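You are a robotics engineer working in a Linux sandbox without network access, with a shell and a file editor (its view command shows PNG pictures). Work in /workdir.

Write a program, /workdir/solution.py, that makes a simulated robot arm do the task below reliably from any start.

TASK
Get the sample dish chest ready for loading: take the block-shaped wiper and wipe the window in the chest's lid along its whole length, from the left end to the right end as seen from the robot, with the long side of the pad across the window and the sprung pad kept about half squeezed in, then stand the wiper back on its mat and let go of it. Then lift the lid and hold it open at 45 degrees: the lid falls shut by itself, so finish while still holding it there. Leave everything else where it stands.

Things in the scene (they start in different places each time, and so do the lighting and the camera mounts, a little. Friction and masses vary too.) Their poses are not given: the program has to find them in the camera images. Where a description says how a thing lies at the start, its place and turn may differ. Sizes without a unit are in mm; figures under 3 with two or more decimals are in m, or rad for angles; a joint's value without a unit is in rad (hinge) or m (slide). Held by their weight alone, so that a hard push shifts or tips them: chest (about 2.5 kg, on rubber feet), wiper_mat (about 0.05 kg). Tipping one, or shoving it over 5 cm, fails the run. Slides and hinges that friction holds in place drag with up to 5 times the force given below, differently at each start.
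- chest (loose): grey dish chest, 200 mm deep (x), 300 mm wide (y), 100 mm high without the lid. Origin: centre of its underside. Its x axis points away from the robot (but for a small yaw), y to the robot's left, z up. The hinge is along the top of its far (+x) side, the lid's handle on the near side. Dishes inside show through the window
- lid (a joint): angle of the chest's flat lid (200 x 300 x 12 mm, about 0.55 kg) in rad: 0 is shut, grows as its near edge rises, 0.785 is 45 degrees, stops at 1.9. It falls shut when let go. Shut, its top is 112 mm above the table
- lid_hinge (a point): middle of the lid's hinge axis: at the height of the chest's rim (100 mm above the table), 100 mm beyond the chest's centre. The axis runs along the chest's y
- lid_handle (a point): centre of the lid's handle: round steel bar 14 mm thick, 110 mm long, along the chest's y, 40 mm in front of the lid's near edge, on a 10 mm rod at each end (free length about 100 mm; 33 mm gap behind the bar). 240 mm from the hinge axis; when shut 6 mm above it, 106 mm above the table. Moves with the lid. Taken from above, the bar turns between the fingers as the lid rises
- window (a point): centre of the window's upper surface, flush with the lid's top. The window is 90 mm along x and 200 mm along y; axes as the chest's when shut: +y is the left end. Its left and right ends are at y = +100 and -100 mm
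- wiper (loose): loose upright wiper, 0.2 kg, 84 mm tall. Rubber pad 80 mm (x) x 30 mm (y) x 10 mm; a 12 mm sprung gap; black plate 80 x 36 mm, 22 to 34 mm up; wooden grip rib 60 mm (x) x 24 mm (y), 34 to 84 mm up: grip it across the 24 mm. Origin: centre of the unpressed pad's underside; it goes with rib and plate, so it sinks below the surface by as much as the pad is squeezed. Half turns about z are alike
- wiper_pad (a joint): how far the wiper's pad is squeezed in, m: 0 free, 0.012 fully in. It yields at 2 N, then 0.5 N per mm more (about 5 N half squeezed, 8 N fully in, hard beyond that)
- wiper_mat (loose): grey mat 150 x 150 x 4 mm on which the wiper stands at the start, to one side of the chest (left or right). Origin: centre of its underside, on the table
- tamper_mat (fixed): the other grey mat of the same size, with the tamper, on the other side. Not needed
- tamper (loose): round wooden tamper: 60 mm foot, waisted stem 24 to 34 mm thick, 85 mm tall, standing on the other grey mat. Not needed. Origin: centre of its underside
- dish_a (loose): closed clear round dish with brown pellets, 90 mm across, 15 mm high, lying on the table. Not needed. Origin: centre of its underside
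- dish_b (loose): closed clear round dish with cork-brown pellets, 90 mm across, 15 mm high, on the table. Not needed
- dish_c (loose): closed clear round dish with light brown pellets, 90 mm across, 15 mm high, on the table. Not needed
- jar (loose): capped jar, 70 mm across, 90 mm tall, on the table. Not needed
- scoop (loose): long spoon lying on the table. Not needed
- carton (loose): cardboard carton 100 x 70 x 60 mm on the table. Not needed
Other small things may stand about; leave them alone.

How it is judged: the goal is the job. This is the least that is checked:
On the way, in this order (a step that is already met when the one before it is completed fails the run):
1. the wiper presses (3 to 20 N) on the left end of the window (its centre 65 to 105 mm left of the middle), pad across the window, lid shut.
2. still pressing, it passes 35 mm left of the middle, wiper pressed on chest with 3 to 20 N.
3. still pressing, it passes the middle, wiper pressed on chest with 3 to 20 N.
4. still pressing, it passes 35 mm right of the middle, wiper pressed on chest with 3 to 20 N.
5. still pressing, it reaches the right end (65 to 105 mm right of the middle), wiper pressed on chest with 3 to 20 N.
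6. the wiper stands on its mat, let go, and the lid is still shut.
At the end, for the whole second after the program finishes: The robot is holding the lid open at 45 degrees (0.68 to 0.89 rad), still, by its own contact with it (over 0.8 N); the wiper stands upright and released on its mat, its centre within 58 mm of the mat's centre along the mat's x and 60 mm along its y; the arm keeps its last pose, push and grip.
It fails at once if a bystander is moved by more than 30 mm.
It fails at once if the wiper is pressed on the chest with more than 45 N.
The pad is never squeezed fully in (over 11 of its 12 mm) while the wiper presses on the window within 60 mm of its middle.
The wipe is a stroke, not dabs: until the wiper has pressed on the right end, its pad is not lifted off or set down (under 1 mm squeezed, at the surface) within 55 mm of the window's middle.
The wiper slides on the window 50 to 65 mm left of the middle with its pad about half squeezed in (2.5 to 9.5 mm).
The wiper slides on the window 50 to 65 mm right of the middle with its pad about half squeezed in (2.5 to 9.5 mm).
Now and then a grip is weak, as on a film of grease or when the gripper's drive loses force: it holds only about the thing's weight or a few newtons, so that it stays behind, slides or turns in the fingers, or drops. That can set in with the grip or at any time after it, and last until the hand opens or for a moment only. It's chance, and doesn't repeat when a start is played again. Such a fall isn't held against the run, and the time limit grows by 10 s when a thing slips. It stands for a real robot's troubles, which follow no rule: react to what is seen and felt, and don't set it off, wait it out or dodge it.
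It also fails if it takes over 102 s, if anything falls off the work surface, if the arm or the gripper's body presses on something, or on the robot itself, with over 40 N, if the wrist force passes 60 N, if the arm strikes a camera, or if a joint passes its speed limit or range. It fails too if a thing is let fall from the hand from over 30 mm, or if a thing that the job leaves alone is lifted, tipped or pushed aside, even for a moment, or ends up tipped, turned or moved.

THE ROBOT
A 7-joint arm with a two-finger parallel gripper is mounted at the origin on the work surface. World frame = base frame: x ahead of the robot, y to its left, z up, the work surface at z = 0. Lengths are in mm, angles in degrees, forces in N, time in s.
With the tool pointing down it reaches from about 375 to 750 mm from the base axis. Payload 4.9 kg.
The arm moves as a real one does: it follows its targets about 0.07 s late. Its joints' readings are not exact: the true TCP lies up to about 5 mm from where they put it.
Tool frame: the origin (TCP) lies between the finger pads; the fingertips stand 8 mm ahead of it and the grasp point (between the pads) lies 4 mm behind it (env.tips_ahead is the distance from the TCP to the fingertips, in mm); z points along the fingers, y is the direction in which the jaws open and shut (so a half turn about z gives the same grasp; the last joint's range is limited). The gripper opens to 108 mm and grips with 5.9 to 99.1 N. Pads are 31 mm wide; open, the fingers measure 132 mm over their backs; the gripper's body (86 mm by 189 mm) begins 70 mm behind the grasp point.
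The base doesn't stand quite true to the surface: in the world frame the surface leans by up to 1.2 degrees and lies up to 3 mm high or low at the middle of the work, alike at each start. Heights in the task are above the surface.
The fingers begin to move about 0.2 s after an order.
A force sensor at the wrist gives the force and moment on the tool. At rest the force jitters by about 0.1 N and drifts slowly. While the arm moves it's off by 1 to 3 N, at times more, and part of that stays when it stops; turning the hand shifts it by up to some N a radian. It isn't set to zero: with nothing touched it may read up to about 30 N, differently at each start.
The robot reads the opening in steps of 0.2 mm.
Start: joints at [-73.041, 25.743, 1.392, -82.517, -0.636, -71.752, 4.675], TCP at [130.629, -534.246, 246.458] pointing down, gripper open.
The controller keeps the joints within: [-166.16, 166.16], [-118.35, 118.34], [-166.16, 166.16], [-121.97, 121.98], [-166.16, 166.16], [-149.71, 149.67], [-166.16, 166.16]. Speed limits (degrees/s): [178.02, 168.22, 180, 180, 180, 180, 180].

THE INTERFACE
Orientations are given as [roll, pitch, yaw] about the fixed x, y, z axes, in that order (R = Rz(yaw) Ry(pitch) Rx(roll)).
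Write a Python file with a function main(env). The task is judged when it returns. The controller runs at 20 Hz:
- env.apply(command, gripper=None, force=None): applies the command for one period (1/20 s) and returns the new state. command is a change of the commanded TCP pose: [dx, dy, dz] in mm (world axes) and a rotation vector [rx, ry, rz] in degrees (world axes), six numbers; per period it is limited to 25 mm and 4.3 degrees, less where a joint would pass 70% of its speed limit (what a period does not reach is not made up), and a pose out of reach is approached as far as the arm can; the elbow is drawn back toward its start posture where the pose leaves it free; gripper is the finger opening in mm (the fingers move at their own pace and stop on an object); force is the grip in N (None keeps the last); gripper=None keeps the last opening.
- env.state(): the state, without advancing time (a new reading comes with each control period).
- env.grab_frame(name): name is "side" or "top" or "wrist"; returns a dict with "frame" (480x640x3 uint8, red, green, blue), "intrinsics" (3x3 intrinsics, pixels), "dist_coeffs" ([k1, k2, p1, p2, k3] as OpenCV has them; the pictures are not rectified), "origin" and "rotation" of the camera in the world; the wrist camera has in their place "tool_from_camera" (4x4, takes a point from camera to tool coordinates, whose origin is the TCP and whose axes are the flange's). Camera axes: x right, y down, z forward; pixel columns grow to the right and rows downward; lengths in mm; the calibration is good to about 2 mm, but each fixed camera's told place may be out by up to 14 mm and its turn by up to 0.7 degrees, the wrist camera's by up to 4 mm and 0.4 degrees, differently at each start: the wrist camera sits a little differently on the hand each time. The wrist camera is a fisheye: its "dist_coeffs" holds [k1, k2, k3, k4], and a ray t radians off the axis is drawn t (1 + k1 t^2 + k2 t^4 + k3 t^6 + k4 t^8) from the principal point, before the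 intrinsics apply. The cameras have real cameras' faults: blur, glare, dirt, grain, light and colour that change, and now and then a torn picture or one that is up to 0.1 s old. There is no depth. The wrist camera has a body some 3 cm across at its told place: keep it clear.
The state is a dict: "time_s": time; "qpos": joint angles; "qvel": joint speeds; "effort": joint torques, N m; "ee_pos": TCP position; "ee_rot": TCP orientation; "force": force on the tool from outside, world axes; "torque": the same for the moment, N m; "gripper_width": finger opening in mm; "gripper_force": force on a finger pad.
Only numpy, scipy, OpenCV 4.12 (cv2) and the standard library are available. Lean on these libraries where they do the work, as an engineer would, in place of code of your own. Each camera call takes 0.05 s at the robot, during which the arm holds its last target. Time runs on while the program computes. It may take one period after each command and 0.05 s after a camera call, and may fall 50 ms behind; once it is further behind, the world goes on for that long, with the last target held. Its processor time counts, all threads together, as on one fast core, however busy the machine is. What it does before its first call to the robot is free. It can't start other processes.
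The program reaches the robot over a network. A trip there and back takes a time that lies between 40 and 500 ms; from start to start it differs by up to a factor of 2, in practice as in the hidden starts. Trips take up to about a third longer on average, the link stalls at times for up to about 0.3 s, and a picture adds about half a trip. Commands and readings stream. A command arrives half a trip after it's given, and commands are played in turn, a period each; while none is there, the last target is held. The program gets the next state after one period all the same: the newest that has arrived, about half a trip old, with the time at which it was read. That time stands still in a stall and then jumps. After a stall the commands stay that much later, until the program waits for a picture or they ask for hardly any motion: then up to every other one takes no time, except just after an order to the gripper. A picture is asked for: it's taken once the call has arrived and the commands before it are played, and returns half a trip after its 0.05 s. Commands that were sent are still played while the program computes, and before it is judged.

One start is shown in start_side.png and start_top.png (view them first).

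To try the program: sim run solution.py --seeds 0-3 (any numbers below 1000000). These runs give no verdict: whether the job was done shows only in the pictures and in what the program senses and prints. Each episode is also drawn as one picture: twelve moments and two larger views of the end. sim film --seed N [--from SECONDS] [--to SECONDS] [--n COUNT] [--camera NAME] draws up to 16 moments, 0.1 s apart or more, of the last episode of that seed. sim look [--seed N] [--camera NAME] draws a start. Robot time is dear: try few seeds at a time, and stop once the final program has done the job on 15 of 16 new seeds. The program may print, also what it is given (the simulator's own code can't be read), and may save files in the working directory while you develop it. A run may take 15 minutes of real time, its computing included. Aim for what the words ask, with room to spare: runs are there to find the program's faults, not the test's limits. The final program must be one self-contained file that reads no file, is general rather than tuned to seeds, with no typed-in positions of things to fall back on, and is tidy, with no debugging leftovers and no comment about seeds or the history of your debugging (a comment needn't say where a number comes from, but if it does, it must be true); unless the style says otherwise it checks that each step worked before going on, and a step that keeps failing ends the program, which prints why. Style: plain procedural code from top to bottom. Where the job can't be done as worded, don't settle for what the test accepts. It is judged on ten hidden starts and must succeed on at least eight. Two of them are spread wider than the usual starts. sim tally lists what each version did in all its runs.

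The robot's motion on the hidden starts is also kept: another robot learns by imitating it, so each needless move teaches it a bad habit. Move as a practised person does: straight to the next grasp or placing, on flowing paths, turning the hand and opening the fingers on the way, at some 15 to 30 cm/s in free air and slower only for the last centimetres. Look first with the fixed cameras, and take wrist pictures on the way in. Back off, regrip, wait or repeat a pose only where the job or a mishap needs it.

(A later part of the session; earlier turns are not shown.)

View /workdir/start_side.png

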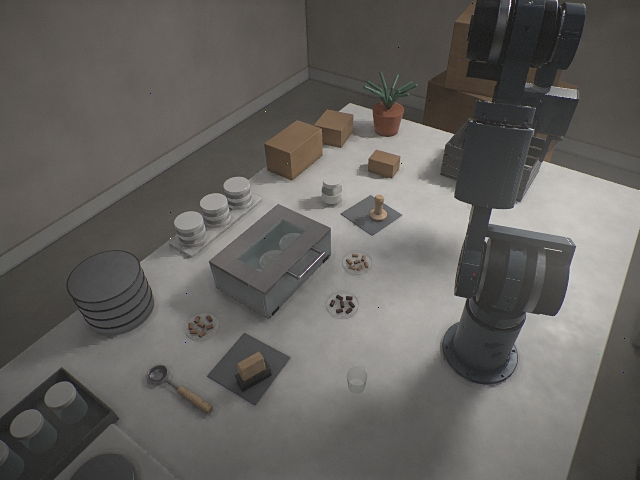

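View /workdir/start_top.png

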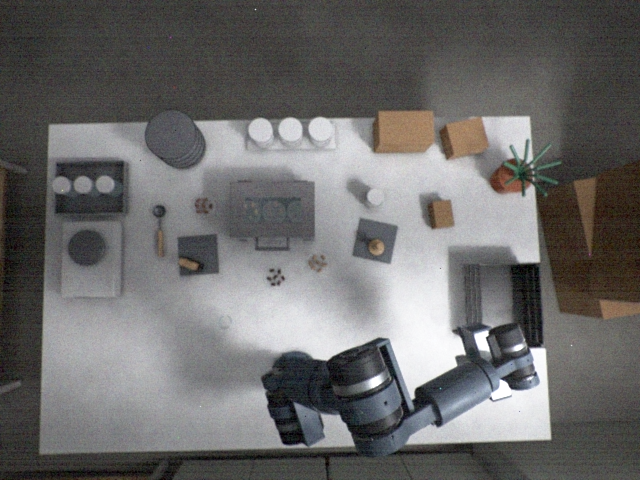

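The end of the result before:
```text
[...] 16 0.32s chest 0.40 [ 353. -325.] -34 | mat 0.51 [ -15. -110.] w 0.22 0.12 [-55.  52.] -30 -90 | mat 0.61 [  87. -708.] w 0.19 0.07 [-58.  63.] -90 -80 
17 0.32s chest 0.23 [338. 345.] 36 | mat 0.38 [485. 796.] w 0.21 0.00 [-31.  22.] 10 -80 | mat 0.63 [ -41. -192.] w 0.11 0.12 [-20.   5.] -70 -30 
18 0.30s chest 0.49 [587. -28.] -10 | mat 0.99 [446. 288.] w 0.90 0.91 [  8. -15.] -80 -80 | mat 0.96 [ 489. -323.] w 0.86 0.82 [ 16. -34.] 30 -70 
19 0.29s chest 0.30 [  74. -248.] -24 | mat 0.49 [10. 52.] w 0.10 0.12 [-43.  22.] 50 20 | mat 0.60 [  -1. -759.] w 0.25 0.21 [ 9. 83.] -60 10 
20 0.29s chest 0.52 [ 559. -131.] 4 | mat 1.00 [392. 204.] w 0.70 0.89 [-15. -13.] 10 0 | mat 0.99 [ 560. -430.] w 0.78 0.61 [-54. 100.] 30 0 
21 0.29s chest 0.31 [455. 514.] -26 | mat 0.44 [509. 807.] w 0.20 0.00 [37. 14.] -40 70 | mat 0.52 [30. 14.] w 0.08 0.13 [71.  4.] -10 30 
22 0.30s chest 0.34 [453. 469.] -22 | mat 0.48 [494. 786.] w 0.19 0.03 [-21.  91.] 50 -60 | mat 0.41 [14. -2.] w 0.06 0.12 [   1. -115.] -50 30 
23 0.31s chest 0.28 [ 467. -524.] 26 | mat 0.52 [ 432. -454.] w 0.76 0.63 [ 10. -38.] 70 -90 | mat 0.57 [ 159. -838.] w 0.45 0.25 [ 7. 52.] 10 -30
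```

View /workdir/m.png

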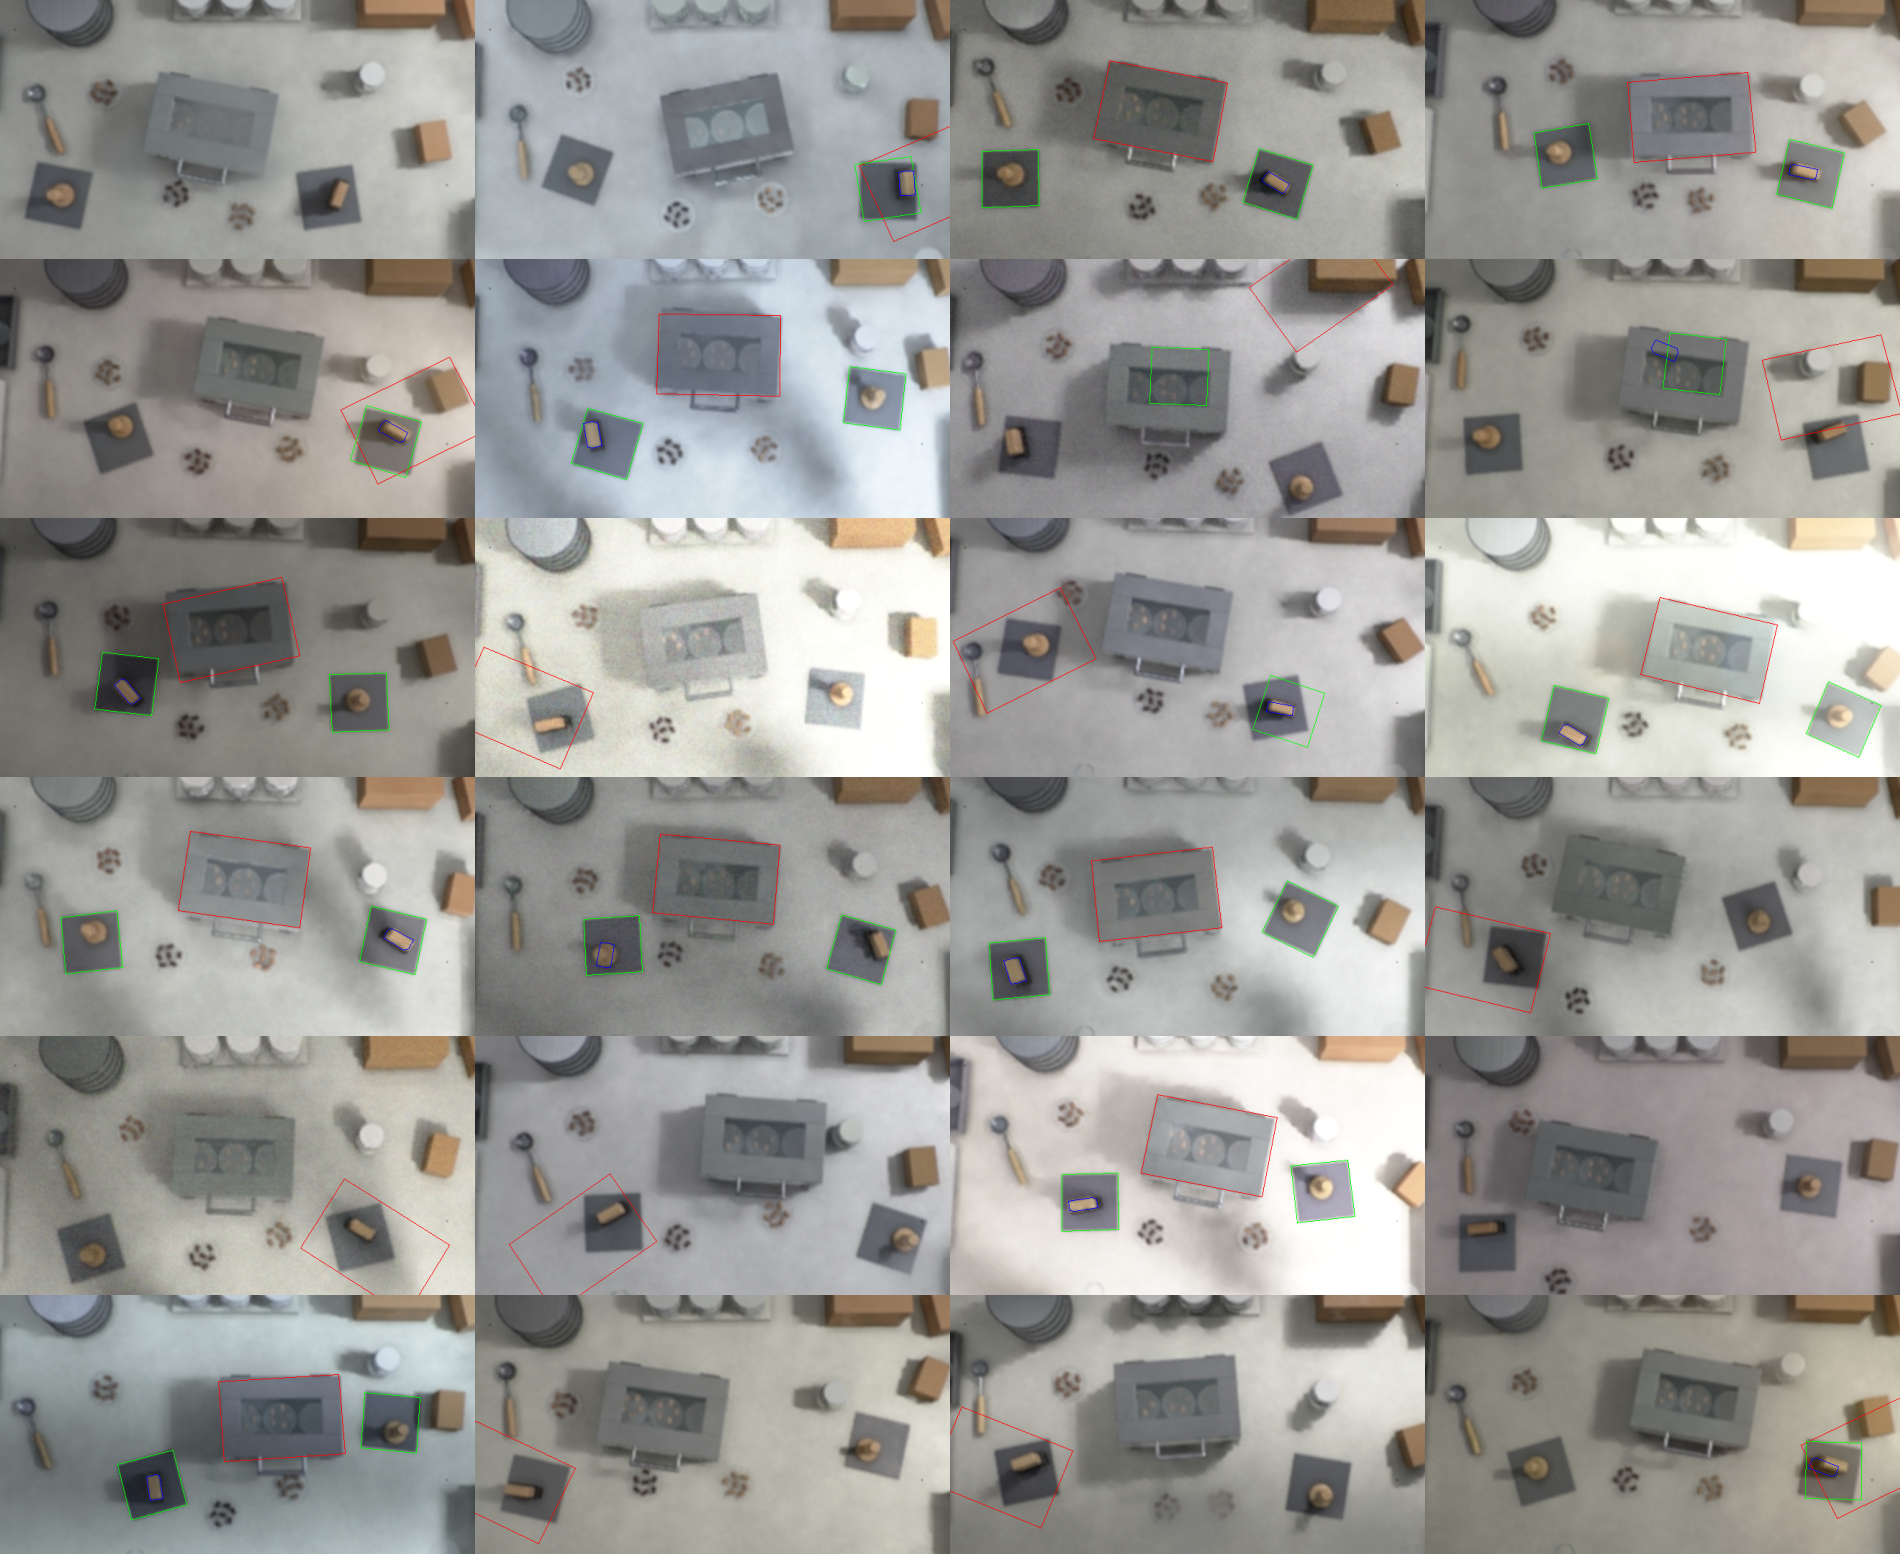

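```bash
cd /workdir; python3 - <<'E'
s=open('dev/vis.py').read()
s=s[:s.index('def find_dark_rectangle')]
s=s.replace('UP = np','CHEST = ((-100, -150, 0), (100, 150, LID_TOP))\nWINDOW = ((-45, -100, LID_TOP), (45, 100, LID_TOP))\nMAT = ((-75, -75, MAT_TOP), (75, 75, MAT_TOP))\nUP = np')
s+='''def find_dark_rectangle(view, centre, reach, height, size, yaws, slack):
    """Best (score, pose) of a level rectangle darker than the table, its sides true to `slack`."""
    cell, coarse = 3.0, 8
    n = coarse * int(2 * reach / cell / coarse + 1)
    middle = (n - 1) / 2
    ticks = (np.arange(n // coarse) * coarse + (coarse - 1) / 2 - middle) * cell
    x, y = np.meshgrid(ticks + centre[0], ticks + centre[1])
    pixels = project(view, np.dstack([x, y, np.full_like(x, height)])).reshape(*x.shape, 2)
    grey = np.log(view["image"].mean(axis=2) + 0.1)
    plan = cv2.remap(grey, cv2.resize(pixels.astype(np.float32), (n, n)), None, cv2.INTER_LINEAR,
                     borderMode=cv2.BORDER_REPLICATE)
    plan = cv2.GaussianBlur(plan, (0, 0), 1.0)
    play = np.ones((1, 2 * round(slack / cell) + 1), np.uint8)
    best = (-np.inf, None)
    for yaw in yaws:
        turn = cv2.getRotationMatrix2D((middle, middle), float(yaw), 1.0)
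        turned = cv2.warpAffine(plan, turn, (n, n), borderMode=cv2.BORDER_REPLICATE)
        sides = []
        for axis, sign in itertools.product((0, 1), (1, -1)):
            slope = np.clip(cv2.Sobel(turned, -1, 1 - axis, axis) * sign / 0.3, -1, 1)
            length = int(size[1 - axis] / cell) | 1
            line = cv2.blur(slope, (length, 1) if axis else (1, length))
            line = 0.2 * line + 0.8 * cv2.dilate(line, play.T if axis else play)
            sides.append(np.roll(line, -sign * round(size[axis] / 2 / cell), 1 - axis))
        _, top, _, where = cv2.minMaxLoc((np.mean(sides, axis=0) + np.min(sides, axis=0)) / 2)
        if top > best[0]:
            shift = (np.array(where) - middle) * cell
            best = (top, pose([*centre[:2], 0], [0, 0, yaw]) @ pose([*shift, 0]))
    return best


def disc(radius, height):
    angles = np.linspace(0, 2 * np.pi, 16, endpoint=False)
    return np.column_stack([radius * np.cos(angles), radius * np.sin(angles), np.full(16, height)])


WOOD, BLACK = (255, 0), (0, 130)
WIPER_PARTS = [(corners(PAD), BLACK), (corners(PLATE), BLACK), (corners(RIB), WOOD)]
TAMPER_PARTS = [(np.vstack([disc(30, 0), disc(30, 14)]), WOOD), (np.vstack([disc(13, 14), disc(17, 85)]), WOOD)]


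def match_shape(view, parts, guesses, reach):
    """Slide a wood and black shape over the picture about each guessed pose; best (score, pose)."""
    centre = transform(guesses[0], [0, 0, 42])
    scale = 0.6 * np.linalg.norm(centre - view["camera"][:3, 3]) / view["K"][0, 0]
    half, slack = 42, int(0.6 * reach)
    anchor = project(view, centre)[0]
    crop = np.column_stack([scale * np.eye(2), half + slack - scale * anchor])
    patch = cv2.warpAffine(cv2.GaussianBlur(view["image"], (0, 0), 0.8), crop, (2 * (half + slack) + 1,) * 2,
                           borderValue=(1, 1, 1))
    grey = patch.mean(axis=2)
    ground = np.median(grey[slack:-slack, slack:-slack]) + 0.01
    wood = np.clip((patch[..., 0] - patch[..., 2]) / (grey + 0.15) / 0.35, 0, 1)
    patch = np.dstack([wood, np.clip(1 - grey / ground, 0, 1) * (1 - wood)]).astype(np.float32)
    best = (-np.inf, None)
    for guess in guesses:
        template = np.zeros((2 * half + 1, 2 * half + 1, 2), np.uint8)
        for points, colour in parts:
            outline = (project(view, transform(guess, points)) - anchor) * scale + half
            cv2.fillConvexPoly(template, cv2.convexHull(np.int32(outline * 16)), colour, cv2.LINE_8, 4)
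        template = cv2.GaussianBlur(template.astype(np.float32), (0, 0), max(1.0, scale))
        _, top, _, where = cv2.minMaxLoc(cv2.matchTemplate(patch, template, cv2.TM_CCOEFF_NORMED))
        if top > best[0]:
            best = (top, guess, (np.array(where) - slack) / scale)
    top, guess, shift = best
    jacobian = (project(view, centre + np.eye(3)[:2]) - anchor).T
    return top, pose([*np.linalg.solve(jacobian, shift), 0]) @ guess


def box_edges(boxes):
    return [(a, b) for box in boxes for a, b in itertools.combinations(np.unique(corners(box), axis=0), 2)
            if np.count_nonzero(a - b) == 1]


def hidden(points, eye, boxes):
    """Which points have one of the boxes between them and the eye."""
    rays = eye - points
    rays = rays / np.linalg.norm(rays, axis=1, keepdims=True) + 1e-9
    blocked = np.zeros(len(points), bool)
    for box in boxes:
        crossings = (np.array(box)[:, None] - points) / rays
        enter, leave = crossings.min(axis=0).max(axis=1), crossings.max(axis=0).min(axis=1)
        blocked |= leave > np.maximum(enter, 0) + 0.5
    return blocked


def edge_points(view, T, edges, solids, spacing):
    """Points along the edges of a thing at pose T that the camera can see, and the edges' directions."""
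    points, directions = [], []
    for a, b in np.asarray(edges, float):
        length = np.linalg.norm(b - a)
        count = max(2, int(length / spacing))
        points += [a + (b - a) * (k + 1) / (count + 1) for k in range(count)]
        directions += [(b - a) / length] * count
    points, directions = np.array(points), np.array(directions)
    eye, world = view["camera"][:3, 3], transform(T, points)
    seen = ~hidden(points, transform(np.linalg.inv(T), eye), solids)
    if view.get("blockers"):
        to_hand = np.linalg.inv(view["hand"])
        seen &= ~hidden(transform(to_hand, world), transform(to_hand, eye), view["blockers"])
    pixels = project(view, world)
    seen &= np.all((pixels > 8) & (pixels < np.array(view["image"].shape[1::-1]) - 8), axis=1)
    return points[seen], directions[seen]


def fit_edges(view, T, edges, solids, spacing, spread, searches):
    """Refine a thing's pose so that its edges lie on the picture's.

    `spread` is how far T may be out (mm and degrees, along the thing's own axes), `searches` how many
    pixels to look either way in each round. Returns (share of the edges found, pose).
    """
    image = cv2.GaussianBlur(np.sqrt(view["image"] + np.float32(0.02)), (0, 0), 1.0)
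    spread, change, share = np.array(spread, float), np.zeros(6), 0.0

    def moved(change):
        return T @ pose(*(change * spread).reshape(2, 3))

    for search in searches:
        points, directions = edge_points(view, moved(change), edges, solids, spacing)
        if len(points) < 12:
            return 0.0, T
        pixels = project(view, transform(moved(change), points))
        along = project(view, transform(moved(change), points + directions)) - pixels
        along /= np.linalg.norm(along, axis=1, keepdims=True) + 1e-9
        across = along[:, ::-1] * [1, -1]
        steps = np.arange(-search - 1, search + 1.1, 0.5)
        profile = 0
        for side in (-2, 0, 2):
            line = (pixels + side * along)[:, None] + steps[:, None] * across[:, None]
            profile += cv2.remap(image, line.astype(np.float32), None, cv2.INTER_CUBIC,
                                 borderMode=cv2.BORDER_REPLICATE) / 3
        contrast = np.linalg.norm(profile[:, 2:] - profile[:, :-2], axis=2)
        inner, steps = contrast[:, 1:-1], steps[2:-2]
        peaks = inner * (inner >= contrast[:, 2:]) * (inner >= contrast[:, :-2])
        choice = np.argmax(np.sqrt(peaks) * np.exp(-0.5 * (steps / search) ** 2), axis=1)
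        weight = np.clip(peaks[np.arange(len(points)), choice] / 0.02 - 0.25, 0, 1)
        found = pixels + steps[choice, None] * across

        def misses(change):
            return np.sum((project(view, transform(moved(change), points)) - found) * across, axis=1)

        change = least_squares(lambda c: np.r_[weight * misses(c), 3 * c], change, loss="soft_l1",
                               f_scale=max(0.5, search / 8), xtol=1e-2, ftol=1e-2).x
        share = np.mean((np.abs(misses(change)) < 1.5) & (weight > 0.2))
    return share, moved(change)


def survey(top, side):
    cs, chest = find_dark_rectangle(top, (560, 0), 400, LID_TOP, (200, 300), np.arange(-36, 37, 3), 12)
    sh, chest = fit_edges(top, chest, box_edges([CHEST, WINDOW]), [CHEST], 12, [20, 20, 3, .3, .3, 5], [5, 3])
    out = []
    for sign in (1, -1):
        ms, mat = find_dark_rectangle(top, chest[:3, 3] + [-100, sign * 370, 0], 290, MAT_TOP, (150, 150), np.arange(-45, 45, 4), 0)
        guesses = [pose(mat[:3, 3] + MAT_TOP * UP, [0, 0, yaw]) for yaw in range(-90, 90, 10)]
        out.append((ms, mat, [match_shape(v, WIPER_PARTS, guesses, 85) for v in (top, side)], [match_shape(v, TAMPER_PARTS, guesses[:1], 85)[0] for v in (top, side)]))
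    return (cs,sh), chest, out
'''
open('dev/vis.py','w').write(s)
t=open('dev/t1.py').read()
t=t.replace("'chest %.2f'%cs","'chest %.2f %.2f'%cs").replace("ms,mat,w in","ms,mat,w,tm in").replace("(w[0][0],w[1][0]),","(w[0][0],w[1][0]),'d %.2f %.2f'%(w[0][0]-tm[0],w[1][0]-tm[1]),").replace("o[2][0][0]+o[2][1][0]","o[2][0][0]+o[2][1][0]-sum(o[3])")
open('dev/t1.py','w').write(t)
E
python3 dev/t1.py
```

View /workdir/m.png

```text
0 0.35s chest 0.43 0.28 [700. 462.] 16 | mat 0.55 [509. 793.] w 0.22 0.05 d 0.22 0.05 [-10. 126.] 10 30 | mat 0.42 [ 934. -144.] w 0.17 0.24 d 0.17 0.23 [ 18. -21.] 80 -40 
1 0.33s chest 0.94 0.91 [564. -13.] 10 | mat 1.00 [465. 387.] w 0.85 0.81 d -0.13 -0.12 [ 5. -4.] -10 -50 | mat 1.00 [ 392. -429.] w 0.96 0.91 d 0.17 0.28 [ 3. 14.] 0 0 
2 0.32s chest 0.70 0.80 [611.  71.] -9 | mat 1.00 [442. 469.] w 0.82 0.78 d -0.16 -0.14 [  7. -35.] 0 -50 | mat 1.00 [ 440. -238.] w 0.89 0.84 d 0.19 0.27 [ -1. -19.] 60 60 
3 0.32s chest 0.42 0.89 [575. -53.] 2 | mat 1.00 [475. 278.] w 0.80 0.77 d -0.16 -0.14 [  7. -36.] -30 -60 | mat 0.99 [ 439. -374.] w 0.91 0.94 d 0.12 0.41 [-2. -1.] 80 80 
4 0.31s chest 0.43 0.33 [ 553. -429.] 11 | mat 0.57 [ 430. -364.] w 0.84 0.76 d 0.02 0.12 [  2. -29.] 60 80 | mat 0.59 [ 197. -844.] w 0.42 0.39 d 0.14 0.09 [6. 0.] 0 -20 
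5 0.32s chest 0.86 0.88 [638. -18.] -5 | mat 0.99 [420. 280.] w 0.97 0.89 d 0.18 0.29 [ 3. -7.] 10 10 | mat 0.99 [ 525. -421.] w 0.82 0.73 d -0.11 0.11 [  9. -36.] 30 -70 
6 0.31s chest 0.51 0.77 [559.  38.] -5 | mat 1.00 [409. 405.] w 0.95 0.88 d 0.18 0.29 [-13. -17.] 10 10 | mat 1.00 [ 340. -316.] w 0.84 0.81 d -0.11 -0.11 [ 14. -35.] -30 -60 
7 0.31s chest 0.53 0.35 [554.  71.] -6 | mat 1.00 [408. 464.] w 0.82 0.79 d -0.16 -0.12 [  9. -41.] -10 -50 | mat 1.00 [ 429. -427.] w 0.96 0.72 d 0.20 0.31 [  4. -28.] -70 -70 
8 0.31s chest 0.42 0.82 [604.   6.] 6 | mat 1.00 [461. 278.] w 0.91 0.92 d 0.13 0.29 [8. 8.] 40 40 | mat 1.00 [ 429. -334.] w 0.82 0.81 d -0.13 0.01 [15. -3.] 0 -70 
9 0.32s chest 0.41 0.29 [ 910. -364.] 4 | mat 0.29 [678. -22.] w 0.40 0.23 d 0.16 0.23 [71. 90.] -90 -80 | mat 0.57 [ 753. -841.] w 0.63 0.47 d 0.05 -0.00 [ 31. -80.] -10 0 
10 0.32s chest 0.46 0.53 [572. 156.] -12 | mat 1.00 [527. 424.] w 0.83 0.79 d -0.13 -0.10 [ 15. -44.] -20 -50 | mat 1.00 [ 388. -232.] w 0.86 0.87 d 0.17 0.26 [  4. -26.] 80 80 
11 0.32s chest 0.38 0.51 [557.  -4.] -10 | mat 1.00 [365. 257.] w 0.95 0.94 d 0.16 0.26 [-32.  -3.] 60 60 | mat 0.95 [ 366. -452.] w 0.85 0.80 d -0.06 0.14 [-22. -28.] 0 -80 
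12 0.32s chest 0.43 0.88 [622. -10.] -8 | mat 0.99 [476. 396.] w 0.83 0.80 d -0.15 -0.13 [ 12. -27.] 0 -50 | mat 1.00 [ 483. -394.] w 0.92 0.88 d 0.17 0.50 [-9.  1.] 60 60 
13 0.30s chest 0.47 0.30 [676.  83.] 1 | mat 1.00 [479. 287.] w 0.84 0.80 d -0.13 -0.13 [ 37. -17.] -10 -60 | mat 1.00 [ 458. -372.] w 0.88 0.67 d 0.17 0.14 [28. -4.] 20 30 
14 0.30s chest 0.48 0.85 [557.  87.] 9 | mat 1.00 [366. 450.] w 0.97 0.92 d 0.18 0.28 [-10.   9.] 20 20 | mat 1.00 [ 521. -285.] w 0.86 0.81 d -0.10 -0.08 [ -3. -10.] 30 -70 
15 0.31s chest 0.81 0.86 [600. 137.] -10 | mat 1.00 [413. 423.] w 0.96 0.94 d 0.20 0.30 [ 9. -2.] 40 40 | mat 1.00 [ 535. -219.] w 0.84 0.81 d -0.13 -0.12 [ 22. -26.] 50 -50 
16 0.32s chest 0.46 0.84 [584.  14.] -3 | mat 1.00 [363. 403.] w 0.86 0.78 d -0.10 -0.15 [ -8. -30.] 10 -60 | mat 1.00 [ 378. -305.] w 0.95 0.91 d 0.20 0.31 [-24.  -2.] 50 60 
17 0.32s chest 0.65 0.50 [547.  13.] -5 | mat 1.00 [387. 297.] w 0.95 0.94 d 0.17 0.23 [-9. 12.] -60 -60 | mat 1.00 [ 358. -429.] w 0.82 0.78 d -0.12 -0.09 [-1.  6.] -10 -60 
18 0.33s chest 0.62 0.84 [585. -23.] -10 | mat 1.00 [445. 290.] w 0.94 0.91 d 0.19 0.27 [  8. -15.] -80 -80 | mat 0.98 [ 487. -324.] w 0.82 0.78 d -0.06 -0.03 [ 16. -31.] 30 -70 
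19 0.30s chest 0.44 0.70 [562. 184.] -11 | mat 1.00 [377. 470.] w 0.97 0.94 d 0.19 0.27 [-5.  5.] -80 -80 | mat 0.99 [ 536. -378.] w 0.85 0.82 d -0.08 0.07 [  4. -12.] 30 -70 
20 0.30s chest 0.46 0.42 [531.  -9.] -11 | mat 1.00 [394. 204.] w 0.85 0.90 d 0.12 0.28 [-14. -14.] 10 10 | mat 1.00 [ 560. -431.] w 0.79 0.65 d -0.09 0.06 [  9. -66.] 50 -90 
21 0.33s chest 0.58 0.48 [596. 220.] -14 | mat 0.93 [435. 467.] w 0.95 0.88 d 0.17 0.28 [35. 14.] 80 -90 | mat 0.53 [ 530. -446.] w 0.86 0.79 d -0.09 -0.06 [ 46. -24.] 30 -70 
22 0.32s chest 0.53 0.33 [565. 131.] 7 | mat 1.00 [442. 440.] w 0.89 0.88 d 0.15 0.28 [ 6. -7.] -70 -70 | mat 1.00 [ 397. -317.] w 0.82 0.80 d -0.09 -0.04 [ 17. -29.] -10 -60 
23 0.36s chest 0.68 0.50 [579.  18.] -11 | mat 1.00 [423. 323.] w 0.83 0.80 d -0.13 -0.11 [ 26. -36.] -10 -60 | mat 1.00 [ 429. -443.] w 0.76 0.80 d -0.06 0.23 [  7. -30.] 70 -90
```

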